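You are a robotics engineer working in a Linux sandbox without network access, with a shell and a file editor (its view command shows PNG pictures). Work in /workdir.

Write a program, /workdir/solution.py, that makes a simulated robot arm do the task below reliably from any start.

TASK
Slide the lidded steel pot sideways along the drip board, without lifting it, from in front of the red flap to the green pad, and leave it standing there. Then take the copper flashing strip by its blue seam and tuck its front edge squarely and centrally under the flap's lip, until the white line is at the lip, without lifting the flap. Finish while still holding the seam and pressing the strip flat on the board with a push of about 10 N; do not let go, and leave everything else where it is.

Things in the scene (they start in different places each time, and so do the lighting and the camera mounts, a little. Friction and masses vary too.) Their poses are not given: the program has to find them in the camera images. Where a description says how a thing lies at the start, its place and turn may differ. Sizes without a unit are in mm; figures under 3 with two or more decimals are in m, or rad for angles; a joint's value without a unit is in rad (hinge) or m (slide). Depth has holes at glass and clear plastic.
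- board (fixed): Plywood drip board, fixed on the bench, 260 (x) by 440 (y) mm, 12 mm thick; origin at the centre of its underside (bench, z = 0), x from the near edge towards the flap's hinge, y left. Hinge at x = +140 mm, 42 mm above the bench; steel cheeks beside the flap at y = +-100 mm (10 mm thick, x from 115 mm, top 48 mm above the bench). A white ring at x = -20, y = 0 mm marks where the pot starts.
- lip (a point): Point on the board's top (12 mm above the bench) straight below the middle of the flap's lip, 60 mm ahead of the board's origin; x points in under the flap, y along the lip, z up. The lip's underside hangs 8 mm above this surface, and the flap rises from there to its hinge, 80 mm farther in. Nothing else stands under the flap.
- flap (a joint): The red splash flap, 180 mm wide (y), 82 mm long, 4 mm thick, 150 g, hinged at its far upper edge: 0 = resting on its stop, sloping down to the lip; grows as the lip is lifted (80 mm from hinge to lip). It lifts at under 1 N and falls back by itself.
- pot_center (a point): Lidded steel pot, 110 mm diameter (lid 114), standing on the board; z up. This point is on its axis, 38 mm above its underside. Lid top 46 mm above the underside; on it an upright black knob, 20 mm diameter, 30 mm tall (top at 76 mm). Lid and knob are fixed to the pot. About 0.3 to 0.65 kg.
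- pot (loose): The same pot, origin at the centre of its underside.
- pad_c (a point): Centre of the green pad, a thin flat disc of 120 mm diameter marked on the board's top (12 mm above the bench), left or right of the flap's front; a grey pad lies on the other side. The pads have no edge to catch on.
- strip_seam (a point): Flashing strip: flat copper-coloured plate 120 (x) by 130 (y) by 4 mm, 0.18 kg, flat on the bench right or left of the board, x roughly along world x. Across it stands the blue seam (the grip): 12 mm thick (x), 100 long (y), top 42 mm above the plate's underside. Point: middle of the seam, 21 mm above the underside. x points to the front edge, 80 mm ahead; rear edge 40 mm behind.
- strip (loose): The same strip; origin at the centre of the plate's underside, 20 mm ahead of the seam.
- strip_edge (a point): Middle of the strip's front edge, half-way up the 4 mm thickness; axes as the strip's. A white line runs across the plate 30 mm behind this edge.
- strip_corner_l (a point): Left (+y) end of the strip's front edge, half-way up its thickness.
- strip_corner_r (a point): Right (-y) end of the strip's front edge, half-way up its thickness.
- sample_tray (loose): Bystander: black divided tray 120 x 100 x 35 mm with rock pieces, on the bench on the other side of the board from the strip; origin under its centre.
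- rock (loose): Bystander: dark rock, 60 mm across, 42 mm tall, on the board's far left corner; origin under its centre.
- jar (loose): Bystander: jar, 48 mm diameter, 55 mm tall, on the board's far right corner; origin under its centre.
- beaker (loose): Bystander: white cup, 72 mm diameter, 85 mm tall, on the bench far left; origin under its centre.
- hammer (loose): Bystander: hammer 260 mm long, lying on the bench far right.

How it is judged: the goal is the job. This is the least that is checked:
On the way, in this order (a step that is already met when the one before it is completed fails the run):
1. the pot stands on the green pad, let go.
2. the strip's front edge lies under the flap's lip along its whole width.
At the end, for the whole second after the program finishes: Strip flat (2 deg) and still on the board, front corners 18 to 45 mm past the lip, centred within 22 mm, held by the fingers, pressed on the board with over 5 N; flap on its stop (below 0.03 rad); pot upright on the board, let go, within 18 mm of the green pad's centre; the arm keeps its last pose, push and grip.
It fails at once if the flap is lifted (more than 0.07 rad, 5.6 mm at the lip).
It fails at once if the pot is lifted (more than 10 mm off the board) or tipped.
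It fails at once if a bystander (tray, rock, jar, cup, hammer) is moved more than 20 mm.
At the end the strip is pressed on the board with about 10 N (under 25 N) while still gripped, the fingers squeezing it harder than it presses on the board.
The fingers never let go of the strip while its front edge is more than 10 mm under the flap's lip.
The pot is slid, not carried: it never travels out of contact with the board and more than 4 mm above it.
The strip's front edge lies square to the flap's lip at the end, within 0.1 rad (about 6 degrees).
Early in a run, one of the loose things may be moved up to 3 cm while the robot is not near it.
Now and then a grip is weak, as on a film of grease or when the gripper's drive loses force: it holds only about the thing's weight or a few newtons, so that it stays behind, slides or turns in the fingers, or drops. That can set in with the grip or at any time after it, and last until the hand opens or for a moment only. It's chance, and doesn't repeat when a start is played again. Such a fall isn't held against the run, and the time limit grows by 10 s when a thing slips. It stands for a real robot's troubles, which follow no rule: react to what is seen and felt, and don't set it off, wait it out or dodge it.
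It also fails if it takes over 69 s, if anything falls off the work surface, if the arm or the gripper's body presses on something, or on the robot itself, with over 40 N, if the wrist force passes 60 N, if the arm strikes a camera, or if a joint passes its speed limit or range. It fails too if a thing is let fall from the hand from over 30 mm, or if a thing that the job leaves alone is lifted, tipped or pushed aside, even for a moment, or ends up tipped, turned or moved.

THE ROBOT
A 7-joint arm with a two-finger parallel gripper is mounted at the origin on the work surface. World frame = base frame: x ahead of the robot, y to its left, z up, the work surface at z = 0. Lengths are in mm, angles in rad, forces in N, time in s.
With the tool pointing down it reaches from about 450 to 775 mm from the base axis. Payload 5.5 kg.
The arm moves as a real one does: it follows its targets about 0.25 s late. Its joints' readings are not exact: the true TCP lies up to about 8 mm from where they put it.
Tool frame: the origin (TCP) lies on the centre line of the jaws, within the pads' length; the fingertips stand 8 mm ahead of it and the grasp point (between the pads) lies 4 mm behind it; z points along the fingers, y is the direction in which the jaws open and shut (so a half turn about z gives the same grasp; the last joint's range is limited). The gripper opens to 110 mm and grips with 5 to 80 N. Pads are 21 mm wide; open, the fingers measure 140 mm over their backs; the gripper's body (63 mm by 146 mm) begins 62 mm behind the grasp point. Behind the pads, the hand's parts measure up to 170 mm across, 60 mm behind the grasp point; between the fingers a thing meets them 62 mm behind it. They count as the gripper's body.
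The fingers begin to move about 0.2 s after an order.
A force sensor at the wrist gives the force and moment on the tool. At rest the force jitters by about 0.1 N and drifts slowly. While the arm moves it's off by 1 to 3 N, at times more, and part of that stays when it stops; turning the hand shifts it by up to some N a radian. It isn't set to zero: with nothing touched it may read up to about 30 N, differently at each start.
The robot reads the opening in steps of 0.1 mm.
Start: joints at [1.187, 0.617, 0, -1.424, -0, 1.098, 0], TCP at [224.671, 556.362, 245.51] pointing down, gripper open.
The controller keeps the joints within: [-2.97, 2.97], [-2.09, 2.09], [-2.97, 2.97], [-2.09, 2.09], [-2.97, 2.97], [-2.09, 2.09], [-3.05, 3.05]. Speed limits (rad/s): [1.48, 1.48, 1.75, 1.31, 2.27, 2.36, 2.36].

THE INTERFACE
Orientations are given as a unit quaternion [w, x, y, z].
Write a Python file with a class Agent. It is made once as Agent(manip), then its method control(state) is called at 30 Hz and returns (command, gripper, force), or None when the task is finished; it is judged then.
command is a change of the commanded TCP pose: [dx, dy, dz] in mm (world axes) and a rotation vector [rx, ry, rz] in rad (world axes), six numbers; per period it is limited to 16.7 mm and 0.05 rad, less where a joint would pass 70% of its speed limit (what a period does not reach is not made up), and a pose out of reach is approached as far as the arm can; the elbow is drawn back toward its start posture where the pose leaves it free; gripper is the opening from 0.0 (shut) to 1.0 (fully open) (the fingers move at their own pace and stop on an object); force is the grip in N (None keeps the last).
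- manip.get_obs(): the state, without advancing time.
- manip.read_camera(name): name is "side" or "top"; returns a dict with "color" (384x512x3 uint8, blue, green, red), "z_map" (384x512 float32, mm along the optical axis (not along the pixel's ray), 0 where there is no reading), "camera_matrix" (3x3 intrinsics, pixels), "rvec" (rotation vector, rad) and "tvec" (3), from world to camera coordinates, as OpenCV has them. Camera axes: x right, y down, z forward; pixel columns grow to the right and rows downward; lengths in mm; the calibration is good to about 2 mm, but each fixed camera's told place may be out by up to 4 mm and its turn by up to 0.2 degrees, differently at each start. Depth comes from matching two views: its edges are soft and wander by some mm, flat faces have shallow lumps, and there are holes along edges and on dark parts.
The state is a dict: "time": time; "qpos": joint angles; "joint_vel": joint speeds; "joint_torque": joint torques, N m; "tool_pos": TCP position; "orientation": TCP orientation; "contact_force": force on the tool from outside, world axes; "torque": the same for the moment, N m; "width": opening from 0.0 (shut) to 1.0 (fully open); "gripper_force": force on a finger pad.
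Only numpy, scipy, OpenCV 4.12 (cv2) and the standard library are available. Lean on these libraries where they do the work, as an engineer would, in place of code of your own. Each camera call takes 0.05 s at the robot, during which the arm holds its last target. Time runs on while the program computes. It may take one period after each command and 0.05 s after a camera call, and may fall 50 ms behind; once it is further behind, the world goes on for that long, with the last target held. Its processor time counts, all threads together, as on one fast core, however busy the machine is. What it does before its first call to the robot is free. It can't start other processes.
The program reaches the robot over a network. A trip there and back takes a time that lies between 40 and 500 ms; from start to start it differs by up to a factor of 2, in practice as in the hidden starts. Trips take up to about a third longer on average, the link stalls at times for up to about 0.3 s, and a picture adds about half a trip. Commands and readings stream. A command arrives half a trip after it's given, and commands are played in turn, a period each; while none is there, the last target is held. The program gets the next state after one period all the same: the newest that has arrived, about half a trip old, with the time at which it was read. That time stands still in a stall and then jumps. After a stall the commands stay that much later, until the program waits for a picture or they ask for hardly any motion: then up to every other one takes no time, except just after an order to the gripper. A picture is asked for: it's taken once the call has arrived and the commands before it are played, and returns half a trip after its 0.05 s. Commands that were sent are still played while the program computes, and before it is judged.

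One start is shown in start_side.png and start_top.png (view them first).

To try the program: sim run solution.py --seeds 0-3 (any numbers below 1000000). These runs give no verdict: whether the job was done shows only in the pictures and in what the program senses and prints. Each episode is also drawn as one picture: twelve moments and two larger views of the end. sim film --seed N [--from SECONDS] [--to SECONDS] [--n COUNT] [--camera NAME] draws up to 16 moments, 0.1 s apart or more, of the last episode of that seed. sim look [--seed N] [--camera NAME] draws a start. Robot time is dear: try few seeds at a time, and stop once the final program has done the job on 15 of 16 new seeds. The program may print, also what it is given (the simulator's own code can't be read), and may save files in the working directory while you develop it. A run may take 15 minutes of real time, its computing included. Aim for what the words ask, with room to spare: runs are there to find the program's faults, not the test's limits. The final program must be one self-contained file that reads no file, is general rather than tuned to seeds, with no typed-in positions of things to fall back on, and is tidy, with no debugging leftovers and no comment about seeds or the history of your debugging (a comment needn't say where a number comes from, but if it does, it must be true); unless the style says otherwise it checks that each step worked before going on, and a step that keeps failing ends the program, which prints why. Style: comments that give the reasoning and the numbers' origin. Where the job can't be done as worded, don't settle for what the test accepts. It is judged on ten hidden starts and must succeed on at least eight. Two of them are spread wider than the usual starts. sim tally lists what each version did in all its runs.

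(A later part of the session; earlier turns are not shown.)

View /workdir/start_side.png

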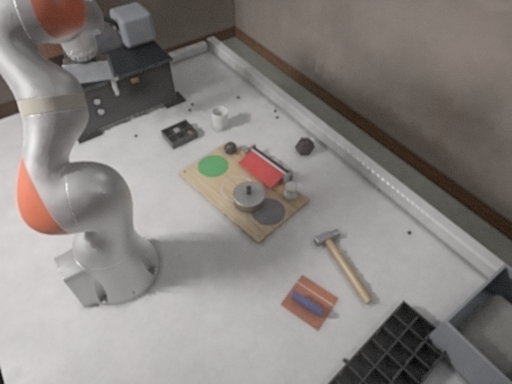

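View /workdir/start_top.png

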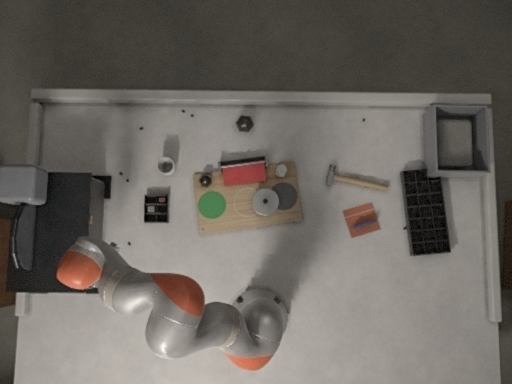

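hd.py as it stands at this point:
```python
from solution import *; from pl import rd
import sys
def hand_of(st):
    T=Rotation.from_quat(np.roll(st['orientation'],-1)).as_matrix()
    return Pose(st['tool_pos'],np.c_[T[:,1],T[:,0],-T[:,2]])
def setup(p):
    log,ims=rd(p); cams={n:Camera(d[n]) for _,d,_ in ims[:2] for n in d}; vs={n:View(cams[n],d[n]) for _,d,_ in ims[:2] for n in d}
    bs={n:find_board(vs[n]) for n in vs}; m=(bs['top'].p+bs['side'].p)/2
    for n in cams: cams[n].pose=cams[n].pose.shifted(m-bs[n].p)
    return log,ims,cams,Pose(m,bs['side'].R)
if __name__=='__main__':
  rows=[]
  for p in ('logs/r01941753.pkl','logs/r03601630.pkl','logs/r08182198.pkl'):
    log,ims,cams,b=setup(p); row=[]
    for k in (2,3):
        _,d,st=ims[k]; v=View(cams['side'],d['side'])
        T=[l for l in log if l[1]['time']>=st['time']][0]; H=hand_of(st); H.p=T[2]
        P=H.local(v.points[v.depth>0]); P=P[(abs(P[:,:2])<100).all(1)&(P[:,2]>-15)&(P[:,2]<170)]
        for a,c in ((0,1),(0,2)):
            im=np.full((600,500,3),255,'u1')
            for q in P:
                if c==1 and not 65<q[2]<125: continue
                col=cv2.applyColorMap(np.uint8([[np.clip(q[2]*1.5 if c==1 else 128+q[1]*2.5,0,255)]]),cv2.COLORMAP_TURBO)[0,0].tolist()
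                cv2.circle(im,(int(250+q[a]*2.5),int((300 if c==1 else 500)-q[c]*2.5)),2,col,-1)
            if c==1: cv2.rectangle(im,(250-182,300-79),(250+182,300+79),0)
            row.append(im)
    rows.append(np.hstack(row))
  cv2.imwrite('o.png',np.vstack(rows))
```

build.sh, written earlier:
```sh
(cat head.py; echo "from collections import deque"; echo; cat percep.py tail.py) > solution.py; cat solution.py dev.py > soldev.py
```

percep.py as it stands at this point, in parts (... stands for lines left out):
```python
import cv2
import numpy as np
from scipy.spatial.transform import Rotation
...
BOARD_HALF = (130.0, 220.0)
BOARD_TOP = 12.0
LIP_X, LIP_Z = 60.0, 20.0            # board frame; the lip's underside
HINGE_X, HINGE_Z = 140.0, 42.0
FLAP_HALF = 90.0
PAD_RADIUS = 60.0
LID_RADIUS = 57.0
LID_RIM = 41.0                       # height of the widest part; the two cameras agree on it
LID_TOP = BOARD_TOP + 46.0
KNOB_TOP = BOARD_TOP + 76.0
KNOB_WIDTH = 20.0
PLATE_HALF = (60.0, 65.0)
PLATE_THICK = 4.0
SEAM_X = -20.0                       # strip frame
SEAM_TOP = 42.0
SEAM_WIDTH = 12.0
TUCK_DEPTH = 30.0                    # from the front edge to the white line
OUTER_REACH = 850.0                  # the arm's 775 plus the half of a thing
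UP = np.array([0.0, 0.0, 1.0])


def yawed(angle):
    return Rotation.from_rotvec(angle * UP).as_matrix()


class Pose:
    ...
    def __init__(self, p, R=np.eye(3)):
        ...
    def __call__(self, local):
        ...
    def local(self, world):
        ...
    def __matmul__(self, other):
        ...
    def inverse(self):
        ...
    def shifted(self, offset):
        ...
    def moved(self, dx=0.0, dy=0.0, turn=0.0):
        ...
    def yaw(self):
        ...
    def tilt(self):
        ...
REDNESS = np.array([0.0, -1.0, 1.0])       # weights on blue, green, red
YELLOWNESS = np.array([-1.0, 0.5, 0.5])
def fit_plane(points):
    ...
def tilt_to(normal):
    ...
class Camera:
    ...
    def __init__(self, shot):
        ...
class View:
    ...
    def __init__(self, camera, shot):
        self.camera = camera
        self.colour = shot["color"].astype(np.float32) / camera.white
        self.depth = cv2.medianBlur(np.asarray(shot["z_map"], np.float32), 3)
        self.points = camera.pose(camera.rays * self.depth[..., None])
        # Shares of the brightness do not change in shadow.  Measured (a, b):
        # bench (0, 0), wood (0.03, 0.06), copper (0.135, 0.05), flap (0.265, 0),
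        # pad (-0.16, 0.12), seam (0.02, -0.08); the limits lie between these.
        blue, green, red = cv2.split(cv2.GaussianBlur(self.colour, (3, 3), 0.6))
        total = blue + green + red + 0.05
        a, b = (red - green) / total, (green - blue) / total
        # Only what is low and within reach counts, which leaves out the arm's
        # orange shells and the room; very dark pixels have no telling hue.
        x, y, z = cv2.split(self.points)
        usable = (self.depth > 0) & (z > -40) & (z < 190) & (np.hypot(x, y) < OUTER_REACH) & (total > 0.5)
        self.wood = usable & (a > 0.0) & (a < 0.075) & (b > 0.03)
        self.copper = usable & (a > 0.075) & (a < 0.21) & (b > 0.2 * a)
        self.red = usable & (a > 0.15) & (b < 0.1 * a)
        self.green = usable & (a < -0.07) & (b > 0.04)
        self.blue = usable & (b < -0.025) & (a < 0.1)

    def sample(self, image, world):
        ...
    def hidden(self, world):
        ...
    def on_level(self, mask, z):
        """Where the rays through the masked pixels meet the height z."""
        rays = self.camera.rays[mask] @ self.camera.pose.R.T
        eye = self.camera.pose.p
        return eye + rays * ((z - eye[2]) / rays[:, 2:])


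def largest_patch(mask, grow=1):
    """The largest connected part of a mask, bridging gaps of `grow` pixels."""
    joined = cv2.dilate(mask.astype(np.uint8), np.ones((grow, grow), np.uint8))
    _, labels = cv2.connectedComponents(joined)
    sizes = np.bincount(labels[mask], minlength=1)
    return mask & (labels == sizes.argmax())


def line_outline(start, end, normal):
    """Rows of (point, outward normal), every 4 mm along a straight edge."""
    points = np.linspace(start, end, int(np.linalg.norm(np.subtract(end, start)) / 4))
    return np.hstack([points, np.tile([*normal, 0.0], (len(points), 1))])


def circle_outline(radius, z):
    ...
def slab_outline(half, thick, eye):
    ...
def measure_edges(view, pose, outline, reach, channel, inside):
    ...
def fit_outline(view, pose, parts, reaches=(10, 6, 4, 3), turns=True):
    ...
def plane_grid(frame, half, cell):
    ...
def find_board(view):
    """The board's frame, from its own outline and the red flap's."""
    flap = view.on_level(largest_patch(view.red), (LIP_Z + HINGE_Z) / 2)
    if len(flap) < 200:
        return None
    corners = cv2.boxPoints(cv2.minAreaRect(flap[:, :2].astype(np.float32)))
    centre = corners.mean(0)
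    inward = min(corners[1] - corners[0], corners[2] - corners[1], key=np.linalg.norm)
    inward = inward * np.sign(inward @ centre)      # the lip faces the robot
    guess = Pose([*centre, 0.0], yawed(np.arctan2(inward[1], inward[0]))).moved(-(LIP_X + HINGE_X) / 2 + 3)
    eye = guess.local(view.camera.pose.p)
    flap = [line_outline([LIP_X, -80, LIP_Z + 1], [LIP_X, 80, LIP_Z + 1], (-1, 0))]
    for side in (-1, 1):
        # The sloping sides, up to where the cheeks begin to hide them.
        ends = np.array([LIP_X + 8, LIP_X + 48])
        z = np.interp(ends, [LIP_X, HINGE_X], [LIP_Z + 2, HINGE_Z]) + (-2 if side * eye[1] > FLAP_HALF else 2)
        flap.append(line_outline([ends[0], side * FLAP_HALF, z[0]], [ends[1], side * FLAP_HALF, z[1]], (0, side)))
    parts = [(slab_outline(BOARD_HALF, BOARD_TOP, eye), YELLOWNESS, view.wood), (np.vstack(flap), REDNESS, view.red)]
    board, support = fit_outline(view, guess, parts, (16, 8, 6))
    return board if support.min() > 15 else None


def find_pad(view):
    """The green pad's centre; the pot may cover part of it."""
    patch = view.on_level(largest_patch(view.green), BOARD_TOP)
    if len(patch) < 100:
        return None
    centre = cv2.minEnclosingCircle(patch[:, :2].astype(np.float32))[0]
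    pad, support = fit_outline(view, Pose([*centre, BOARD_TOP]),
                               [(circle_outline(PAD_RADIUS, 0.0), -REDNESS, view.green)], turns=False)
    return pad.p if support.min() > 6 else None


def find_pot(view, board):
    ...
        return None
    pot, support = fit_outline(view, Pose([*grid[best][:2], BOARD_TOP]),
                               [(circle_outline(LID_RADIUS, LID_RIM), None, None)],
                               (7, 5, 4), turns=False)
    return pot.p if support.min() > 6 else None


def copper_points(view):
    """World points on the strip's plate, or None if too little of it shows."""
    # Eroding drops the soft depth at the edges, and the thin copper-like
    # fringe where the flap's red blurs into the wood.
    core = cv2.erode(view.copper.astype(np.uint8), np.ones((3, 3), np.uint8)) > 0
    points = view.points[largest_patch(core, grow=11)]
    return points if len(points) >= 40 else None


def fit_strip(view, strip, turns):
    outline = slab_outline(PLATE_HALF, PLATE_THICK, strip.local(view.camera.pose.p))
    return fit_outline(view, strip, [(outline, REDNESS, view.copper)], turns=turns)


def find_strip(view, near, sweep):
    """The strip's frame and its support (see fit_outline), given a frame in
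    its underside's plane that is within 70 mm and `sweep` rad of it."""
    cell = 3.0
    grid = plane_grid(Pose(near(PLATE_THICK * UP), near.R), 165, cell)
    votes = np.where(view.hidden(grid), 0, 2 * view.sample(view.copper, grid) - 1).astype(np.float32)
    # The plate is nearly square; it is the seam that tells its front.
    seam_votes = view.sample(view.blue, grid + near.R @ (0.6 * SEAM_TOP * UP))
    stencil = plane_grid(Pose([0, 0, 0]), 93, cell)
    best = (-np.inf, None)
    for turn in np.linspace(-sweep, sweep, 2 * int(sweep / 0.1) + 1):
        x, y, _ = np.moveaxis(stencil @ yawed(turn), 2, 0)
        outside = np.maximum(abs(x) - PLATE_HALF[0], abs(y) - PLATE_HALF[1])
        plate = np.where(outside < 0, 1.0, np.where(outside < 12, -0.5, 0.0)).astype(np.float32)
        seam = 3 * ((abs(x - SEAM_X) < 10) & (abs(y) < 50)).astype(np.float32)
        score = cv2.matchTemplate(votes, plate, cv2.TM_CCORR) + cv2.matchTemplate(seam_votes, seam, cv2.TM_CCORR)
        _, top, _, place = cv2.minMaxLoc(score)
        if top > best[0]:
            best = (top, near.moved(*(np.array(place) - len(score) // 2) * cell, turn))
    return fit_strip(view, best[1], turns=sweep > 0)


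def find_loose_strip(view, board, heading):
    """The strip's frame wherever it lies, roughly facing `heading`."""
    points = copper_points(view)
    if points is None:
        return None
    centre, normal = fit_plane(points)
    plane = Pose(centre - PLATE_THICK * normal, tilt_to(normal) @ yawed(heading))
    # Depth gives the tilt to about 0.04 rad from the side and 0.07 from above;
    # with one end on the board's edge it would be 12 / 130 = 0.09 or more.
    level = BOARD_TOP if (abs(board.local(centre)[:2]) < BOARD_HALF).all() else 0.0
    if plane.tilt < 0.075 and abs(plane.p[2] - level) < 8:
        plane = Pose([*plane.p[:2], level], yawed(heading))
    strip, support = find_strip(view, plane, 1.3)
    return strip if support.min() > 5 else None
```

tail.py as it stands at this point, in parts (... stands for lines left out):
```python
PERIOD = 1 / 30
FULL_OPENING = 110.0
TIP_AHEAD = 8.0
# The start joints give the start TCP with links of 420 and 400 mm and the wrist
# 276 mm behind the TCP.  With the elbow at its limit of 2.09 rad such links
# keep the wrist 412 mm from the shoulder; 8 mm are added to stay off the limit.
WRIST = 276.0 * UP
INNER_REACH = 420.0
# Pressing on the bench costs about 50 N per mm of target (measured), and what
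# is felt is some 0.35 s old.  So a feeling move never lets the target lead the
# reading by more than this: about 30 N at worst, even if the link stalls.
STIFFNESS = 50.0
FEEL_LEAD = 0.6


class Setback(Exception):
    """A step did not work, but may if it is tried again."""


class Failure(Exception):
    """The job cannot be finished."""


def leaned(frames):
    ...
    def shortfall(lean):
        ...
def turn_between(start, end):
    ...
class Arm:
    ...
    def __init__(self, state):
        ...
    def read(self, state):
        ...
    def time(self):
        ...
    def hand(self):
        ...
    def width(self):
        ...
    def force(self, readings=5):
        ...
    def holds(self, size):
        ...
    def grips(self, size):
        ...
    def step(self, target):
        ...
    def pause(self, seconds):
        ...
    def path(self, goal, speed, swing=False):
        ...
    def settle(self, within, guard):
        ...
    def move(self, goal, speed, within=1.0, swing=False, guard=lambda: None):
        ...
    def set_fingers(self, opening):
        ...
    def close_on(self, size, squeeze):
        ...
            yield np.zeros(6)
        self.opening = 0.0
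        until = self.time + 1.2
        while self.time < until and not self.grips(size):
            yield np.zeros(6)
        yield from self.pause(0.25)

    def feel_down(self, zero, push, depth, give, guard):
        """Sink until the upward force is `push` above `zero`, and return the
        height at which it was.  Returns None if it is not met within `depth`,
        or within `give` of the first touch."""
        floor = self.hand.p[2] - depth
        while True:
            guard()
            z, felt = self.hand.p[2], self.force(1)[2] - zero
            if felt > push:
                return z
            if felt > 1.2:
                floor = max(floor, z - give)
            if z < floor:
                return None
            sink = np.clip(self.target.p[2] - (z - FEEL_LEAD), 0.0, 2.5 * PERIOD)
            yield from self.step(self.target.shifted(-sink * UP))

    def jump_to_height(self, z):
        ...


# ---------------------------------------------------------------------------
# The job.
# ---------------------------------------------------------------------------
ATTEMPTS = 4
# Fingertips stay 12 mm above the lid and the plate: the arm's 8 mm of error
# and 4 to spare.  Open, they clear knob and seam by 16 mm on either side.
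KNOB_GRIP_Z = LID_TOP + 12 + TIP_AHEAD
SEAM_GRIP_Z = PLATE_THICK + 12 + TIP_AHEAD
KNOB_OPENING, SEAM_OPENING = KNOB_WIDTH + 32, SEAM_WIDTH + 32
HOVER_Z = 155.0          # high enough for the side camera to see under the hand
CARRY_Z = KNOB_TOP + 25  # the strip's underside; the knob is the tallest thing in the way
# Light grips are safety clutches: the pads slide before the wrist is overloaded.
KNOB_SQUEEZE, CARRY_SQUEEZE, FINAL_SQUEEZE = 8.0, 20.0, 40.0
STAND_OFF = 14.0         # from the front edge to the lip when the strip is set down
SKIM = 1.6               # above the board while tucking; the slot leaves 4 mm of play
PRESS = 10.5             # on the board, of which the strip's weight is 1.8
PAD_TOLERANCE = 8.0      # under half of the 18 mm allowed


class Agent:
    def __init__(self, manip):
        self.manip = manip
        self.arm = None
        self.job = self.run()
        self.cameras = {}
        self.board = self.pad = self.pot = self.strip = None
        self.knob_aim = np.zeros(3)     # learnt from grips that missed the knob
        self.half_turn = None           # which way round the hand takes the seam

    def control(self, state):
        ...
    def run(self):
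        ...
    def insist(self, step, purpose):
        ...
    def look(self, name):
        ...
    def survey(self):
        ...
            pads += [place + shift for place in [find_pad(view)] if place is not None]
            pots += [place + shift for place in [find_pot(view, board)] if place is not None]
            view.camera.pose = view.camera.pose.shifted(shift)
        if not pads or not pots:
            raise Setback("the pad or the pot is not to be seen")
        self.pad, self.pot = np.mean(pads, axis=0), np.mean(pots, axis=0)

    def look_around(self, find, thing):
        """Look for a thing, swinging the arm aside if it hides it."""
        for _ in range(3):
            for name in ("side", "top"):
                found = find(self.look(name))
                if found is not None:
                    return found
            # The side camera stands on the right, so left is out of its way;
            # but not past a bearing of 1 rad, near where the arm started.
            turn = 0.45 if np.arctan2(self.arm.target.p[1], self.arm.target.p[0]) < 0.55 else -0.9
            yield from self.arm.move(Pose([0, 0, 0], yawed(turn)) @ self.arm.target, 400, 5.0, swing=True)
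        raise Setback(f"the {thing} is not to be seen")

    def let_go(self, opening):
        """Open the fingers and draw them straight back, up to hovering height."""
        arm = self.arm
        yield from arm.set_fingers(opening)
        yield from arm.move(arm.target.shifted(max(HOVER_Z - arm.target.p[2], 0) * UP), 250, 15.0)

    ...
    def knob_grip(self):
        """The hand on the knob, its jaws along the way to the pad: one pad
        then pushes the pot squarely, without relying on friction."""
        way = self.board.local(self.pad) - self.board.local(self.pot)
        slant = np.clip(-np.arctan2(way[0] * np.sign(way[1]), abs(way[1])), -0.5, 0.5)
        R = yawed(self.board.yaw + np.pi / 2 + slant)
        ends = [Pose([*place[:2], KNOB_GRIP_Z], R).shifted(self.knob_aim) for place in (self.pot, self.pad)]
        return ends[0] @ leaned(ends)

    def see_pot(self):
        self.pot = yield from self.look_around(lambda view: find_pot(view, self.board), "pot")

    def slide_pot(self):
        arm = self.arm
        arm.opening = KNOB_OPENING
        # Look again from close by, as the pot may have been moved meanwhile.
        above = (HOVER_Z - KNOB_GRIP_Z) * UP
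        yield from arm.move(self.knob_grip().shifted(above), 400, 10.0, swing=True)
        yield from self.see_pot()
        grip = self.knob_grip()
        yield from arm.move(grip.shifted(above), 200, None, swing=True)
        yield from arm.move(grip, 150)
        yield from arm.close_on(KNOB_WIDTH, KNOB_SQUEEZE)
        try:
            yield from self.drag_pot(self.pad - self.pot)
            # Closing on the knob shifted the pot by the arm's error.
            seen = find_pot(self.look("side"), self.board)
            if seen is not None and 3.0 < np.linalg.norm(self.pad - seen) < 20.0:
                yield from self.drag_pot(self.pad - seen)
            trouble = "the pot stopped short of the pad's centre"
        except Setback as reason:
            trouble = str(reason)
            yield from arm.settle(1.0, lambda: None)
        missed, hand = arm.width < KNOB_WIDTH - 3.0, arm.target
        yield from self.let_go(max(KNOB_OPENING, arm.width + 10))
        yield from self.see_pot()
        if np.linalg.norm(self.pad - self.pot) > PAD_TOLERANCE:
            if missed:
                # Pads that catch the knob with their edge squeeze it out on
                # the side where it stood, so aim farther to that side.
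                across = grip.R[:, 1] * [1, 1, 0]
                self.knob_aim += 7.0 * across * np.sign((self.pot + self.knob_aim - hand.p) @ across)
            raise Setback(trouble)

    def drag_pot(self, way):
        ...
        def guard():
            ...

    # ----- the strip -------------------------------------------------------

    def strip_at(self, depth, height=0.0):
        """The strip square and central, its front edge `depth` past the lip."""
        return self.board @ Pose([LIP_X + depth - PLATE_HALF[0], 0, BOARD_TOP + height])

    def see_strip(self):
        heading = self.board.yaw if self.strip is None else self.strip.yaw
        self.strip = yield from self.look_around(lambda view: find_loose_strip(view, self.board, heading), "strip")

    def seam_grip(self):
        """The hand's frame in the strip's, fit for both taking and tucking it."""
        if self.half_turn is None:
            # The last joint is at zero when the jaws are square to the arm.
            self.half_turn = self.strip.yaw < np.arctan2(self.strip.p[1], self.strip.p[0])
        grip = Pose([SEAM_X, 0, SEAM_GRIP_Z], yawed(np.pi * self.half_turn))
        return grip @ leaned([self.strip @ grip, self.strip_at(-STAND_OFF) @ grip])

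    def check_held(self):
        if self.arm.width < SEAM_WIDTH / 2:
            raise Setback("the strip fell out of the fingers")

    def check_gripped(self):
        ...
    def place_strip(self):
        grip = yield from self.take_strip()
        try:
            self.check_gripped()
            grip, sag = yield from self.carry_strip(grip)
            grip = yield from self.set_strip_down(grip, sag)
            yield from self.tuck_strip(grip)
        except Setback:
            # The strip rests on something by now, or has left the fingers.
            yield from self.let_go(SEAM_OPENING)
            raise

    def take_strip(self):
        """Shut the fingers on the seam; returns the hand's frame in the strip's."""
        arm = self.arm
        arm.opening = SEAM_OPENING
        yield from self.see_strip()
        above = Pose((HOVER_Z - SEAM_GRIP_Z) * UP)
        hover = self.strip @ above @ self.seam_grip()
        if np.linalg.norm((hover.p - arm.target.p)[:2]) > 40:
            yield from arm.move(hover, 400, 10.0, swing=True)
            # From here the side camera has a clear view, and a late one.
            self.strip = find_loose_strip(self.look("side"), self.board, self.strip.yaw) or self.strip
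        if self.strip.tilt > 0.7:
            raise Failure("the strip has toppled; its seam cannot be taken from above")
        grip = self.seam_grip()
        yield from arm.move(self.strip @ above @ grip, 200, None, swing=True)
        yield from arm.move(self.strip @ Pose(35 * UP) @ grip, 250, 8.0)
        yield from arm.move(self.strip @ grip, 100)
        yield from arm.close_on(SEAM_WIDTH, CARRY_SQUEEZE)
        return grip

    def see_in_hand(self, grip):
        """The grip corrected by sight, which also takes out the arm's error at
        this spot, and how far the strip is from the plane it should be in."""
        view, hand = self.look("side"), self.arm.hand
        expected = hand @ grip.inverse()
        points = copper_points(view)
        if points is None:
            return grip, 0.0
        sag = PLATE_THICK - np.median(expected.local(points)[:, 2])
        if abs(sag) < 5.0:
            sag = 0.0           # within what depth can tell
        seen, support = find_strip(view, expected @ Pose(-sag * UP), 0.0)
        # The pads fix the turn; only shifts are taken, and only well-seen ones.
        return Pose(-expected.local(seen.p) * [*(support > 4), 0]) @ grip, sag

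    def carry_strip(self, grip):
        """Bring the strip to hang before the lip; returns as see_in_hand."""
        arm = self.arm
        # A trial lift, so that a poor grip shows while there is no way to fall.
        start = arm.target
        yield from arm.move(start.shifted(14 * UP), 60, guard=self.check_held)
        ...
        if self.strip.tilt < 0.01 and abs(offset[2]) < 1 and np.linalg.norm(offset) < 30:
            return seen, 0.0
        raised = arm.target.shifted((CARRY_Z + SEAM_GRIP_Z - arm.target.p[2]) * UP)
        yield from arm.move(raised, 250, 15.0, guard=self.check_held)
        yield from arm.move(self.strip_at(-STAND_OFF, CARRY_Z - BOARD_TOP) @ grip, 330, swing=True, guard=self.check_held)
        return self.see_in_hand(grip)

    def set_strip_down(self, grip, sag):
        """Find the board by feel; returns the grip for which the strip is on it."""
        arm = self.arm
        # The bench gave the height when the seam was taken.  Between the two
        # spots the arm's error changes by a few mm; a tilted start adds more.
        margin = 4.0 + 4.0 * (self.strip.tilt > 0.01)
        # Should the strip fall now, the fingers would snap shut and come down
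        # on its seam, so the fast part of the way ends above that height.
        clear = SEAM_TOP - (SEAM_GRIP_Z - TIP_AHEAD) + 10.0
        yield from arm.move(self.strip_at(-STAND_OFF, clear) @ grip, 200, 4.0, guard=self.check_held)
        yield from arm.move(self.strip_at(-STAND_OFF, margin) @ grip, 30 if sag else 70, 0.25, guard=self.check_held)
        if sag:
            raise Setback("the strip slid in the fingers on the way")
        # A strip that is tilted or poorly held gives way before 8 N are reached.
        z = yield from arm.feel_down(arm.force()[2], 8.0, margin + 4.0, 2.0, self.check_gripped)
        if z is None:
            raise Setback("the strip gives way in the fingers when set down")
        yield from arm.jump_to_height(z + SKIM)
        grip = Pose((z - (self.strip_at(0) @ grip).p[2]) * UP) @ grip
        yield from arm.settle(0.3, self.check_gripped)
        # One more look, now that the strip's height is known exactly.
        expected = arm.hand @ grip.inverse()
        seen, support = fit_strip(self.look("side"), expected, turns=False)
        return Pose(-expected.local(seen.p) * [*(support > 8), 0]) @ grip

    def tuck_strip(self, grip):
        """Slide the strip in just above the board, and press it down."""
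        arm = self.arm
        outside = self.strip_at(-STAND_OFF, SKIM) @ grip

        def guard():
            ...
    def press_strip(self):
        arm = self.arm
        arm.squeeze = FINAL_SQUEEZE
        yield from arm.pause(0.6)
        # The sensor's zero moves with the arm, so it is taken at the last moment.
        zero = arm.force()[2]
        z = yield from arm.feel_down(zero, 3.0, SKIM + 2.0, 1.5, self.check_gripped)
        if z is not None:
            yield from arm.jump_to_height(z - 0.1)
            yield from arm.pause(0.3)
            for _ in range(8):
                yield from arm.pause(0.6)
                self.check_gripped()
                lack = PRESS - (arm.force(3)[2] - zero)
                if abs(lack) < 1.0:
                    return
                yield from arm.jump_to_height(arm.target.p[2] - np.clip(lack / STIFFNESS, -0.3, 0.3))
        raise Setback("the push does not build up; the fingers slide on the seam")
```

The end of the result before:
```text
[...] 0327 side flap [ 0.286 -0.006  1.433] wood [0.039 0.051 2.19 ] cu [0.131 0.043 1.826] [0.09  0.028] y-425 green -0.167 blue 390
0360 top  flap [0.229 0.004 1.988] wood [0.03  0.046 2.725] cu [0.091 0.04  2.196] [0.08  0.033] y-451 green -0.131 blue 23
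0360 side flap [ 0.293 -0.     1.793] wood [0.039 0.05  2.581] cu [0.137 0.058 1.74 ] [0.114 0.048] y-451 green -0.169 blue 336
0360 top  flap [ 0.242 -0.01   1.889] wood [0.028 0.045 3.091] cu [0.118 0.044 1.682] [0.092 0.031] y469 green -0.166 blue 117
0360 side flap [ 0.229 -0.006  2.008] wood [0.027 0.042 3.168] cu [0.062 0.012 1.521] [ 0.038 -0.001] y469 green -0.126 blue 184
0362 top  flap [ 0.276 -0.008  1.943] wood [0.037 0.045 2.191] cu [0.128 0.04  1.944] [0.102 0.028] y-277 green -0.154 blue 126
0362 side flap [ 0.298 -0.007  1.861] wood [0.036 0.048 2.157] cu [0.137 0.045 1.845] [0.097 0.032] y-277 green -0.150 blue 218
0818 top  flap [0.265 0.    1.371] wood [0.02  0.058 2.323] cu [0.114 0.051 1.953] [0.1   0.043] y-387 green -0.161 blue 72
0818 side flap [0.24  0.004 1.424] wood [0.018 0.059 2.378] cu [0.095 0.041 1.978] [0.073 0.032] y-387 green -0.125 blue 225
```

```bash
cd /workdir; python3 - <<'E'
s=open('percep.py').read()
def rep(a,b):
    global s
    assert a in s,a
    s=s.replace(a,b)
rep('''        # pad (-0.16, 0.12), seam (0.02, -0.08); the limits lie between these.
''','''        # pad (-0.16, 0.12), seam (0.02, -0.08).  Sheen can halve both numbers
        # but keeps their ratio, so the limits go mostly by that.
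''')
a=s.index("        self.wood =");b=s.index("        self.blue =")
s=s[:a]+'''        self.wood = usable & (a > 0.0) & (b > 0.7 * a) & (b > 0.022)
        self.red = largest_patch(usable & (a > 0.11) & (b < 0.12 * a))
        # Where the flap's red blurs into the wood it looks like copper.
        fringe = cv2.dilate(self.red.astype(np.uint8), np.ones((7, 7), np.uint8)) > 0
        self.copper = usable & (a > 0.045) & (b < 0.7 * a) & (b > -0.25 * a) & ~fringe
        self.green = usable & (a < -0.035) & (b > 0.02)
'''+s[b:]
rep("largest_patch(view.red)","view.red")
rep('''    # Eroding drops the soft depth at the edges, and the thin copper-like
    # fringe where the flap's red blurs into the wood.
''','''    # Eroding drops stray pixels and the soft depth at the edges.
''')
rep('''    return fit_strip(view, best[1], turns=sweep > 0)
''','''    score, strip = best
    # Less than a tenth of the plate's cells speaking for it is no sighting.
    if score < 0.1 * 4 * np.prod(PLATE_HALF) / cell ** 2:
        return near, np.zeros(2)
    return fit_strip(view, strip, turns=sweep > 0)
''')
rep('''def find_loose_strip(view, board, heading):
    """The strip's frame wherever it lies, roughly facing `heading`."""''','''def find_loose_strip(view, board, heading, fallen):
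    """The strip's frame wherever it lies, roughly facing `heading`.  Unless it
    has `fallen`, it is known to lie flat on the bench or the board."""''')
rep("if plane.tilt < 0.075 and abs(plane.p[2] - level) < 8:","if not fallen or (plane.tilt < 0.075 and abs(plane.p[2] - level) < 8):")
s+='''

def find_hand_error(view, hand, known):
    """How far sideways the camera sees the hand from where the joints put it.

    The two upright faces of the gripper's body that face the camera give one
    direction each; for a face that hardly shows, the `known` error is kept."""
    facing = np.sign(hand.local(view.camera.pose.p)[:2])
    points = hand.local(view.points[view.depth > 0])
    x, y = (points[(points[:, 2] > 80) & (points[:, 2] < 125), :2] * facing).T
    faces = (x[(abs(y) < 10) & (x > 45) & (x < 95)], y[(abs(x) < 50) & (y > 0) & (y < 48)])
    error = known @ hand.R
    for axis, face in enumerate(faces):
        if len(face) >= 30:
            error[axis] = facing[axis] * (np.median(face) - BODY_FACES[axis])
    return (hand.R @ error) * [1, 1, 0]
'''
rep("UP = np.array",'''# From the TCP to the end and side faces of the gripper's body as depth shows
# them, measured against things held in the fingers (scatter 1.5 mm).
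BODY_FACES = (70.2, 22.4)
UP = np.array''')
open('percep.py','w').write(s)

s=open('tail.py').read()
rep('''    def feel_down(self, zero, push, depth, give, guard):
        """Sink until the upward force is `push` above `zero`, and return the
        height at which it was.  Returns None if it is not met within `depth`,
        or within `give` of the first touch."""''','''    def feel_down(self, zero, push, depth, give, lead, guard):
        """Sink until the upward force is `push` above `zero`, and return the
        height at which it was.  Returns None if it is not met within `depth`,
        or within `give` of the first touch.

        What is felt is some 0.35 s old, and contact is stiff.  So the target
        never leads the reading by more than `lead`, which bounds the force to
        about lead * STIFFNESS even while the link stalls."""''')
rep("z - FEEL_LEAD","z - lead")
a=s.index("# Pressing on the bench costs");b=s.index("\n\nclass Setback")
s=s[:a]+'''STIFFNESS = 55.0         # N per mm of target when pressing on something hard (measured)
'''+s[b:]
rep('''Open, they clear knob and seam by 16 mm on either side.''','''Open, they clear knob and seam by 20 mm on either side.''')
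rep("KNOB_WIDTH + 32, SEAM_WIDTH + 32","KNOB_WIDTH + 40, SEAM_WIDTH + 40")
rep("# Light grips are safety clutches: the pads slide before the wrist is overloaded.","# Light grips are safety clutches: the pads slide at about 2.3 times the squeeze\n# (measured), well before the wrist's 60 N.  The last is four times the press.")
rep("8.0, 20.0, 40.0","7.0, 16.0, 40.0")
rep("        self.knob_aim = np.zeros(3)     # learnt from grips that missed the knob\n","        self.hand_error = np.zeros(3)   # the hand as seen, less the hand as read\n        self.fallen = False             # whether the strip may be lying askew\n")
rep('''    def let_go(self''','''    def see_hand(self):
        """Measure the arm's error where it stands; returns the picture.  Arm
        and cameras can disagree by more than the half-width of a pad."""
        view = self.look("side")
        self.hand_error = find_hand_error(view, self.arm.target, self.hand_error)
        return view

    def let_go(self''')
rep('''    def look_around(self, find, thing):
        """Look for a thing, swinging the arm aside if it hides it."""
        for _ in range(3):''','''    def look_around(self, find, thing, view=None):
        """Look for a thing, first in `view` if one is at hand, and swing the
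        arm aside if it hides it."""
        found = None if view is None else find(view)
        if found is not None:
            return found
        for _ in range(3):''')
rep(".shifted(self.knob_aim)",".shifted(-self.hand_error)")
rep('''    def see_pot(self):
        self.pot = yield from self.look_around(lambda view: find_pot(view, self.board), "pot")''','''    def see_pot(self, view=None):
        self.pot = yield from self.look_around(lambda view: find_pot(view, self.board), "pot", view)''')
rep('''400, 10.0, swing=True)
        yield from self.see_pot()''','''400, 1.5, swing=True)
        yield from self.see_pot(self.see_hand())''')
rep("            # Closing on the knob shifted the pot by the arm's error.\n","            # Closing on the knob shifted the pot by whatever the aim was out.\n")
rep("        missed, hand = arm.width < KNOB_WIDTH - 3.0, arm.target\n","")
a=s.index("            if missed:");b=s.index("            raise Setback(trouble)")
s=s[:a]+s[b:]
rep("max(KNOB_OPENING, arm.width + 10)","np.clip(arm.width + 10, KNOB_OPENING, FULL_OPENING)")
a=s.index("    def see_strip(");b=s.index("    def seam_grip")
s=s[:a]+'''    def spot_strip(self, view):
        heading = self.board.yaw if self.strip is None else self.strip.yaw
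        return find_loose_strip(view, self.board, heading, self.fallen)

'''+s[b:]
rep('''        grip = Pose([SEAM_X, 0, SEAM_GRIP_Z], yawed(np.pi * self.half_turn))
''','''        aim = np.array([SEAM_X, 0, SEAM_GRIP_Z]) - self.hand_error @ self.strip.R
        grip = Pose(aim, yawed(np.pi * self.half_turn))
''')
rep('''SEAM_WIDTH / 2:
''','''SEAM_WIDTH / 2:
            self.fallen = True
''')
rep('''        yield from self.see_strip()
''','''        self.strip = yield from self.look_around(self.spot_strip, "strip")
''')
rep('''            yield from arm.move(hover, 400, 10.0, swing=True)
''','''            yield from arm.move(hover, 400, 1.5, swing=True)
''')
rep('''find_loose_strip(self.look("side"), self.board, self.strip.yaw) or''','''self.spot_strip(self.see_hand()) or''')
rep('''        yield from arm.move(self.strip @ Pose(35 * UP) @ grip, 250, 8.0)
        yield from arm.move(self.strip @ grip, 100)
''','''        yield from arm.move(self.strip @ grip, 200)
''')
a=s.index("    def set_strip_down");b=s.index("        if z is None:\n            raise Setback(\"the strip gives")
s=s[:a]+'''    def set_strip_down(self, grip, sag):
        """Find the board by feel; returns the grip for which the strip is on it."""
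        arm = self.arm

        def guard():
            self.check_held()
            if arm.force(2)[2] - zero > 12.0:
                raise Setback("the strip met the board early; it has slid in the fingers")

        # Should the strip fall now, the fingers would snap shut and come down
        # on its seam, so the fast part of the way ends above that height.
        clear = self.strip_at(-STAND_OFF, SEAM_TOP - (SEAM_GRIP_Z - TIP_AHEAD) + 10.0) @ grip
        if arm.target.p[2] > clear.p[2]:
            yield from arm.move(clear, 200, 4.0, guard=self.check_held)
        zero = arm.force()[2]
        if sag:
            yield from arm.move(self.strip_at(-STAND_OFF, abs(sag) + 2.0) @ grip, 40, guard=guard)
            raise Setback("the strip slid in the fingers on the way")
        # The height is known from where the strip lay.  Between the two spots
        # the arm's error changes by a mm or two; a tilted start adds depth's error.
        margin = 3.5 + 4.0 * (self.strip.tilt > 0.01)
        yield from arm.move(self.strip_at(-STAND_OFF, margin) @ grip, 70, 0.25, guard=guard)
        # A push of 11 N turns a strip that sits askew in the pads until it lies
        # flat (that takes about 5), and shows up a grip too weak for the press.
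        z = yield from arm.feel_down(arm.force()[2], 11.0, margin + 5.0, 2.8, 0.6, self.check_gripped)
'''+s[b:]
a=s.index("        z = yield from arm.feel_down(zero, 3.0")
s=s[:a]+'''        z = yield from arm.feel_down(zero, 7.0, SKIM + 2.0, 2.0, 0.4, self.check_gripped)
        if z is not None:
            yield from arm.jump_to_height(z - 0.12)
            # The pads give a little until the plate lies flat, and then all is
            # hard, so each step goes by the stiffness that the last one met.
            stiffness, step, before = STIFFNESS / 2, 0.0, 0.0
            for _ in range(8):
                yield from arm.pause(0.8)
                self.check_gripped()
                push = arm.force(3)[2] - zero
                if abs(push - PRESS) < 1.2:
                    return
                if step:
                    stiffness = np.clip((push - before) / step, 12.0, STIFFNESS)
                step, before = np.clip((PRESS - push) / stiffness, -0.2, 0.2), push
                yield from arm.jump_to_height(arm.target.p[2] - step)
        raise Setback("the push does not build up; the fingers slide on the seam")
'''
rep("SKIM = 1.6 ","SKIM = 1.8 ")
open('tail.py','w').write(s)
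E
sh build.sh; cat > t7.py <<'E'
from hd import *
import glob
np.set_printoptions(precision=0)
for p in sorted(glob.glob('logs/r*')):
    log,ims,cams,b=setup(p); print(p,b.p[:2],'%.1f'%np.degrees(b.yaw))
    for _,d,st in ims:
        n=list(d)[0]; v=View(cams[n],d[n]); P=copper_points(v); s=find_loose_strip(v,b,0,False)
        tag=[l for l in log if l[1]['time']>=st['time']][0][0]
        if 'slide' in tag and st['time']>1: continue
        print('  ',n.ljust(4),'%4.1f'%st['time'],tag[19:45].ljust(26),None if P is None else (len(P),float(np.degrees(np.arccos(fit_plane(P)[1][2])).round(1)),float(np.median(P[:,2]).round())),None if s is None else (s.p,round(np.degrees(s.yaw),1).item()), find_pad(v) if st['time']<1 else '')
E
python3 t7.py | sed 's/array//g'
```

```text
logs/r00151118.pkl [537. -28.] 6.6
   top   0.0                            (541, 2.7, 3.0) (([ 461., -377.,    0.]), 15.7) [ 534. -188.   12.]
   side  0.0                            (783, 0.9, 3.0) (([ 463., -378.,    0.]), 15.9) [ 534. -185.   12.]
   side  9.5 rip/move                   (753, 1.0, 4.0) (([ 478., -375.,    0.]), 15.8) 
   side  9.5 rip/move                   (747, 0.9, 4.0) (([ 478., -375.,    0.]), 15.8) 
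   side 12.1 rip/move                   (613, 1.4, 3.0) (([ 478., -375.,    0.]), 15.5) 
   side 16.7 trip/move                  (407, 0.8, 18.0) None 
   side 20.1 ip_down/move               (307, 1.2, 117.0) None 
   side 26.5 rip/tuck_strip/move        (423, 2.6, 17.0) (([522., -31.,  12.]), 6.5) 
   side 34.6                            (196, 2.4, 18.0) (([567., -23.,  12.]), 7.1) 
logs/r00271148.pkl [522. -84.] -9.3
   top   0.0                            (529, 4.1, -1.0) (([ 453., -393.,    0.]), -8.6) [530.  72.  12.]
   side  0.0                            (905, 0.7, 4.0) (([ 455., -393.,    0.]), -8.6) [530.  72.  12.]
   side  9.2 rip/move                   (868, 0.5, 4.0) (([ 469., -383.,    0.]), -8.8) 
   side  9.2 rip/move                   (868, 0.5, 4.0) (([ 469., -383.,    0.]), -8.7) 
   side 11.8 rip/move                   (620, 0.2, 4.0) (([ 469., -383.,    0.]), -8.7) 
   side 16.1 trip/move                  (442, 2.4, 17.0) (([ 472., -385.,    0.]), -8.5) 
   side 19.2 ip_down/move               (491, 0.9, 117.0) None 
   side 24.4 rip/tuck_strip/move        (513, 2.1, 18.0) (([508., -82.,  12.]), -9.4) 
logs/r01021587.pkl [474. 105.] 10.2
   top   0.0                            (643, 2.0, 4.0) (([374., 424.,   0.]), 5.8) [422. 251.  12.]
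   side  0.0                            (416, 1.5, 3.0) (([375., 423.,   0.]), 5.8) [423. 251.  12.]
   side 10.0 rip/move                   (369, 1.3, 3.0) (([398., 413.,   0.]), 6.1) 
   side 10.0 rip/move                   (371, 1.3, 3.0) (([398., 412.,   0.]), 5.8) 
   side 12.4 rip/move                   (379, 0.5, 3.0) (([398., 412.,   0.]), 5.6) 
   side 16.6 trip/move                  (433, 1.7, 16.0) (([395., 420.,   0.]), 4.5) 
   side 19.7 ip_down/move               (367, 1.5, 117.0) None 
   side 25.0 rip/tuck_strip/move        (420, 1.7, 18.0) (([458., 106.,  12.]), 10.3) 
logs/r01570127.pkl [455. 120.] -4.9
   top   0.0                            (574, 3.7, 2.0) (([ 396., -299.,    0.]), 25.0) [439. 275.  12.]
   side  0.0                            (853, 0.6, 4.0) (([ 398., -301.,    0.]), 24.9) [439. 276.  12.]
   side 10.0 rip/move                   (858, 1.2, 4.0) (([ 372., -290.,    0.]), 24.8) 
   side 10.0 rip/move                   (859, 1.3, 4.0) (([ 372., -290.,    0.]), 24.8) 
   side 12.8 rip/move                   (513, 0.8, 4.0) (([ 372., -290.,    0.]), 24.8) 
   side 17.1 trip/move                  (366, 2.7, 17.0) None 
   side 20.6 ip_down/move               (312, 2.7, 119.0) None 
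   side 26.1 rip/tuck_strip/move        (497, 1.2, 17.0) (([440., 121.,  12.]), -5.6) 
   side 38.5 rip/move                   (467, 1.2, 16.0) (([441., 121.,  12.]), -5.5) 
   side 42.7 ip_down/move               (519, 2.2, 29.0) (([440., 131.,  12.]), -6.8) 
   side 47.7 rip/tuck_strip/move        (479, 1.8, 17.0) (([441., 122.,  12.]), -5.4) 
   side 54.5                            (180, 3.5, 16.0) (([487., 121.,  12.]), -5.8) 
logs/r01941753.pkl [558. 114.] -6.0
   top   0.0                            (495, 4.4, -1.0) (([398., 458.,   0.]), 17.9) [529. -35.  12.]
   side  0.0                            (132, 0.5, 4.0) (([398., 458.,   0.]), 17.7) [530. -35.  12.]
   side 10.5 rip/move                   (138, 0.8, 3.0) (([384., 450.,   0.]), 17.8) 
   side 10.5 rip/move                   (139, 2.7, 4.0) (([384., 450.,   0.]), 17.9) 
   top  10.5 rip/move                   (497, 1.1, 0.0) (([384., 451.,   0.]), 17.8) 
   side 13.9 rip/move                   (144, 0.8, 3.0) (([384., 450.,   0.]), 17.7) 
   side 18.4 trip/move                  (147, 1.0, 3.0) (([371., 447.,   0.]), 17.4) 
   side 21.1 rip/see_strip/look_around/ (147, 1.0, 3.0) (([371., 446.,   0.]), 17.4) 
   top  21.1 rip/see_strip/look_around/ (76, 20.2, 5.0) None 
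   side 23.8 rip/move                   (144, 2.8, 4.0) (([371., 446.,   0.]), 17.5) 
   top  23.8 rip/move                   (496, 2.2, 1.0) (([371., 447.,   0.]), 17.3) 
   side 26.3 rip/move                   (149, 0.3, 4.0) (([371., 446.,   0.]), 17.4) 
   side 30.7 trip/move                  (188, 0.4, 16.0) (([363., 456.,   0.]), 17.1) 
   side 34.0 ip_down/move               (389, 1.8, 116.0) None 
   side 39.4 rip/tuck_strip/move        (371, 1.2, 17.0) (([544., 115.,  12.]), -5.8) 
   side 46.9                            (145, 0.5, 17.0) None 
logs/r02344516.pkl [526.  69.] -7.9
   top   0.0                            (547, 4.1, 1.0) (([ 456., -405.,    0.]), -14.6) [490. -82.  12.]
   side  0.0                            (944, 0.1, 4.0) (([ 458., -407.,    0.]), -14.4) [492. -82.  12.]
   side 12.1 rip/move                   (960, 0.7, 3.0) (([ 465., -427.,    0.]), -14.5) 
   side 12.1 rip/move                   (962, 0.3, 4.0) (([ 465., -427.,    0.]), -14.6) 
   side 15.2 rip/move                   (950, 0.7, 4.0) (([ 465., -427.,    0.]), -14.7) 
   side 19.7 trip/move                  (651, 2.1, 17.0) (([ 472., -428.,    0.]), -14.2) 
   side 23.6 ip_down/move               (480, 1.8, 117.0) None 
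   side 30.4 rip/tuck_strip/move        (465, 2.0, 16.0) (([512.,  69.,  12.]), -7.9) 
   side 38.6                            (187, 2.8, 17.0) None 
logs/r03277015.pkl [517.  70.] 1.9
   top   0.0                            (564, 2.6, 2.0) (([ 392., -425.,    0.]), 12.0) [484. 223.  12.]
   side  0.0                            (1050, 1.6, 4.0) (([ 393., -425.,    0.]), 12.1) [485. 222.  12.]
   side 10.8 rip/move                   (1020, 0.7, 4.0) (([ 414., -433.,    0.]), 12.1) 
   side 10.8 rip/move                   (1021, 0.4, 4.0) (([ 414., -433.,    0.]), 12.1) 
   side 13.9 rip/move                   (701, 0.2, 4.0) (([ 415., -433.,    0.]), 10.9) 
   side 18.7 trip/move                  (598, 3.3, 17.0) (([ 420., -434.,    0.]), 13.6) 
   side 22.8 ip_down/move               (347, 1.2, 118.0) None 
   side 30.5 rip/move                   (526, 1.0, 16.0) (([501.,  66.,  12.]), 1.3) 
   side 34.7 ip_down/move               (531, 1.7, 28.0) (([502.,  79.,  12.]), 1.1) 
   side 39.9 rip/tuck_strip/move        (498, 1.3, 18.0) (([501.,  78.,  12.]), 1.9) 
   side 46.8                            (85, 89.9, 18.0) None 
logs/r03600809.pkl [476. -66.] -3.0
   top   0.0                            (565, 1.1, 0.0) (([ 399., -452.,    0.]), 6.0) [474.  89.  12.]
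   side  0.0                            (1139, 1.5, 5.0) (([ 398., -450.,    0.]), 5.8) [475.  90.  12.]
   side 13.3 rip/move                   (1093, 1.5, 4.0) (([ 422., -453.,    0.]), 5.9) 
   side 13.3 rip/move                   (1092, 0.8, 4.0) (([ 422., -453.,    0.]), 5.9) 
   side 16.4 rip/move                   (955, 1.2, 4.0) (([ 422., -453.,    0.]), 5.8) 
   side 21.6 trip/move                  (572, 0.9, 18.0) None 
   side 25.2 ip_down/move               (445, 2.4, 118.0) None 
   side 31.8 rip/tuck_strip/move        (536, 0.6, 18.0) (([462., -67.,  12.]), -3.0) 
   side 40.0                            (240, 72.9, 18.0) (([506., -67.,  12.]), -2.7) 
logs/r03601630.pkl [510.  42.] 6.6
   top   0.0                            (521, 3.0, 4.0) (([402., 469.,   0.]), 6.5) [ 513. -117.   12.]
   side  0.0                            (142, 88.2, 123.0) None [ 517. -116.   12.]
   side 10.4 rip/move                   (88, 0.7, 5.0) (([420., 476.,   0.]), 6.8) 
   side 10.4 rip/move                   (90, 2.2, 5.0) (([420., 476.,   0.]), 6.9) 
   top  10.4 rip/move                   (510, 2.5, 3.0) (([420., 477.,   0.]), 6.4) 
   side 13.5 rip/move                   (84, 2.7, 4.0) (([420., 476.,   0.]), 6.6) 
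   side 17.8 trip/move                  (115, 1.9, 18.0) (([419., 490.,   0.]), 6.7) 
   side 21.5 ip_down/move               (343, 0.3, 118.0) None 
   side 27.6 rip/tuck_strip/move        (416, 0.7, 17.0) (([495.,  39.,  12.]), 5.0) 
   side 35.7                            (158, 3.6, 16.0) (([542.,  47.,  12.]), 4.9) 
logs/r03622294.pkl [466.  64.] -11.1
   top   0.0                            (540, 3.6, -0.0) (([ 373., -278.,    0.]), -26.8) [421. -84.  12.]
   side  0.0                            (1004, 1.3, 4.0) (([ 374., -277.,    0.]), -27.0) [422. -84.  12.]
   side  9.2 rip/move                   (1026, 1.6, 4.0) (([ 377., -294.,    0.]), -26.9) 
   side  9.2 rip/move                   (1029, 1.2, 3.0) (([ 377., -294.,    0.]), -27.0) 
   side 12.4 rip/move                   (902, 2.1, 3.0) (([ 377., -295.,    0.]), -26.9) 
   side 16.6 trip/move                  (754, 3.1, 16.0) None 
   side 20.0 ip_down/move               (522, 1.4, 117.0) None 
   side 27.6 rip/tuck_strip/move        (575, 1.8, 17.0) None 
logs/r08182198.pkl [467.  98.] -9.4
   top   0.0                            (586, 1.3, 3.0) (([ 356., -388.,    0.]), -8.1) [416. -46.  12.]
   side  0.0                            (1041, 1.0, 4.0) (([ 359., -391.,    0.]), -8.2) [417. -47.  12.]
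   side  9.8 rip/move                   (1029, 1.0, 3.0) (([ 377., -399.,    0.]), -8.1) 
   side  9.8 rip/move                   (1026, 0.3, 3.0) (([ 377., -399.,    0.]), -8.0) 
   side 12.7 rip/move                   (1009, 0.9, 4.0) (([ 377., -399.,    0.]), -8.2) 
   side 17.1 trip/move                  (658, 1.3, 18.0) (([ 380., -402.,    0.]), -8.9) 
   side 21.1 ip_down/move               (409, 1.4, 112.0) None 
   side 26.9 rip/move                   (464, 0.6, 15.0) (([451.,  97.,  12.]), -9.2) 
   side 31.4 ip_down/move               (430, 1.3, 27.0) None 
   side 35.6 rip/tuck_strip/move        (410, 1.1, 17.0) None 
   side 44.4                            (178, 6.5, 19.0) None
```

```bash
cd /workdir; python3 - <<'E'
s=open('percep.py').read()
def rep(a,b):
    global s
    assert a in s,a
    s=s.replace(a,b)
a=s.index("def largest_patch");b=s.index("def line_outline")
s=s[:a]+'''def patches(mask, count, grow=1):
    """The `count` largest connected parts of a mask, largest first, bridging
    gaps of `grow` pixels.  Where there are fewer, the rest are empty."""
    joined = cv2.dilate(mask.astype(np.uint8), np.ones((grow, grow), np.uint8))
    _, labels = cv2.connectedComponents(joined)
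    sizes = np.bincount(labels[mask], minlength=count)
    return [mask & (labels == label) for label in np.argsort(-sizes)[:count]]


'''+s[b:]
rep("largest_patch(usable & (a > 0.11) & (b < 0.12 * a))","patches(usable & (a > 0.11) & (b < 0.12 * a), 1)[0]")
rep("largest_patch(view.green)","patches(view.green, 1)[0]")
rep('''        self.green =''','''        # Eroding drops stray pixels, and the soft depth at the plate's edges.
        self.copper_core = cv2.erode(self.copper.astype(np.uint8), np.ones((3, 3), np.uint8)) > 0
        self.green =''')
a=s.index("def copper_points");b=s.index("def fit_strip")
s=s[:a]+s[b:]
a=s.index("    points = copper_points(view)");b=s.index("def find_hand_error")
s=s[:a]+'''    for patch in patches(view.copper_core, 3, grow=11):
        points = view.points[patch]
        if len(points) < 40:
            break
        centre, normal = fit_plane(points)
        plane = Pose(centre - PLATE_THICK * normal, tilt_to(normal) @ yawed(heading))
        level = BOARD_TOP if (abs(board.local(centre)[:2]) < BOARD_HALF).all() else 0.0
        # Depth gives the tilt to about 0.04 rad from the side and 0.07 from above;
        # with one end on the board's edge it would be 12 / 130 = 0.09 or more.
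        if abs(centre[2] - PLATE_THICK - level) < 10 and (plane.tilt < 0.075 or not fallen):
            plane = Pose([*centre[:2], level], yawed(heading))
        elif not fallen or plane.tilt > 0.8:
            continue        # something else, or too steep to be taken from above
        strip, support = find_strip(view, plane, 1.3)
        if support.min() > 5:
            return strip
    return None


def find_sag(view, expected):
    """How far the held strip's plate is below where it should be, by depth."""
    points = expected.local(view.points[view.copper_core])
    heights = points[(abs(points) < (90, 110, 45)).all(1), 2]
    sag = PLATE_THICK - np.median(heights) if len(heights) >= 30 else 0.0
    return sag if abs(sag) > 5.0 else 0.0       # depth alone is out by up to 3 mm


'''+s[b:]
open('percep.py','w').write(s)
s=open('tail.py').read()
a=s.index("        points = copper_points(view)");b=s.index("        seen, support = find_strip(view")
s=s[:a]+"        sag = find_sag(view, expected)\n"+s[b:]
rep('''        if self.strip.tilt > 0.7:
            raise Failure("the strip has toppled; its seam cannot be taken from above")
''','')
open('tail.py','w').write(s)
E
sed -i 's/P=copper_points(v);/P=None;/' t7.py
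cat > inj.py <<'E'

_B=Agent
class Agent(_B):
    left=None
    def control(s,st):
        r=super().control(st)
        if r is None: return r
        if s.left is None and 'carry_strip' in s.where() and st['tool_pos'][2]>120 and abs(s.board.local(st['tool_pos'])[1])<DROP_Y:
            s.left=12; print('INJECT drop %.1f'%st['time'])
        if s.left: s.left-=1; return r[0],0.14,r[2]
        return r
    def spot_strip(s,v):
        r=super().spot_strip(v)
        if s.fallen: print('  %.1f spot'%s.arm.time,None if r is None else (s.board.local(r.p).round(),np.degrees([r.yaw-s.board.yaw,r.tilt]).round()))
        return r
E
sh build.sh; python3 t7.py | grep -c 'None None'; python3 t7.py | grep  'None None' | grep -v ip_down; (cat soldev.py inj.py; echo "DROP_Y=270") > solinj.py; sim run solinj.py --seeds 0-2
```

```text
33
   side 16.7 trip/move                  None None 
   side 16.1 trip/move                  None None 
   side 16.6 trip/move                  None None 
   side 17.1 trip/move                  None None 
   top  21.1 rip/see_strip/look_around/ None None 
   side 30.7 trip/move                  None None 
   side 46.9                            None None 
   side 19.7 trip/move                  None None 
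   side 38.6                            None None 
   side 18.7 trip/move                  None None 
   side 46.8                            None None 
   side 21.6 trip/move                  None None 
   side 40.0                            None None 
   side 17.8 trip/move                  None None 
   side 16.6 trip/move                  None None 
   side 27.6 rip/tuck_strip/move        None None 
   side 17.1 trip/move                  None None 
   side 35.6 rip/tuck_strip/move        None None 
   side 44.4                            None None 
seed 0: ran (43.3 s)
  peaks (forces smoothed over 0.04 s; joint_speed as a share of its limit): {'wrist_N': 23.08, 'joint_speed': 0.43}
  printed:
    logs/r03622294.pkl
      17.1 in hand [-20.5  -3.7  24. ] sag 0.0 strip0 [ 377. -295.    0.] -27 0
    INJECT drop 19.0
    20.8 s: the strip fell out of the fingers
      20.8 spot (array([-37.,  53.,  12.]), array([-15.,   0.]))
      22.0 spot (array([-36.,  54.,  12.]), array([-15.,   0.]))
      26.5 in hand [-16.6   1.9  24. ] sag 0.0 strip0 [440. 123.  12.] -26 0
      28.7 in hand [-16.7  -0.5  24. ] sag 0.0 strip0 [440. 123.  12.] -26 0
      34.4 staged [-16.   -0.5  23.9]
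    END t 41.8 board [465.7  63.8] -11 pad [ -14.4 -153.7] pot err [1.5 0.4] w 11.8 g 40
seed 1: ran (35.41 s)
  peaks (forces smoothed over 0.04 s; joint_speed as a share of its limit): {'wrist_N': 21.16, 'joint_speed': 0.39}
  printed:
    logs/r01021587.pkl
      16.9 in hand [-13.    1.6  24. ] sag 0.0 strip0 [398. 412.   0.] 6 0
    INJECT drop 18.7
    20.2 s: the strip fell out of the fingers
      20.2 spot (array([-15., -24.,  12.]), array([5., 0.]))
      24.2 in hand [-13.4  -2.6  24. ] sag 0.0 strip0 [464.  79.  12.] 15 0
      28.4 staged [-14.1  -1.7  24. ]
    END t 33.9 board [474.1 104.5] 10 pad [-24.6 153.1] pot err [-0.5  1.6] w 11.8 g 40
seed 2: ran (45.03 s)
  peaks (forces smoothed over 0.04 s; joint_speed as a share of its limit): {'wrist_N': 16.04, 'joint_speed': 0.44}
  printed:
    logs/r00271148.pkl
      16.3 in hand [-18.8   2.5  24. ] sag 0.0 strip0 [ 469. -383.    0.] -9 0
    INJECT drop 18.1
    20.2 s: the strip fell out of the fingers
      20.2 spot (array([  3., -99.,  18.]), array([-1.,  6.]))
      21.4 spot (array([  4., -99.,  18.]), array([-3.,  7.]))
      25.3 in hand [-17.   -9.   23.6] sag 0.0 strip0 [ 511. -183.   18.] -12 7
      27.5 in hand [-14.7  -5.8  23.6] sag 0.0 strip0 [ 511. -183.   18.] -12 7
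      35.6 staged [-14.   -5.7  22.7]
    END t 43.5 board [522.4 -84.4] -9 pad [-17.7 155.3] pot err [0.5 1.8] w 11.8 g 40
seed 0 drawn, picture: /workdir/pics/film_22_0.png
seed 1 drawn, picture: /workdir/pics/film_22_1.png
seed 2 drawn, picture: /workdir/pics/film_22_2.png
3 run
```

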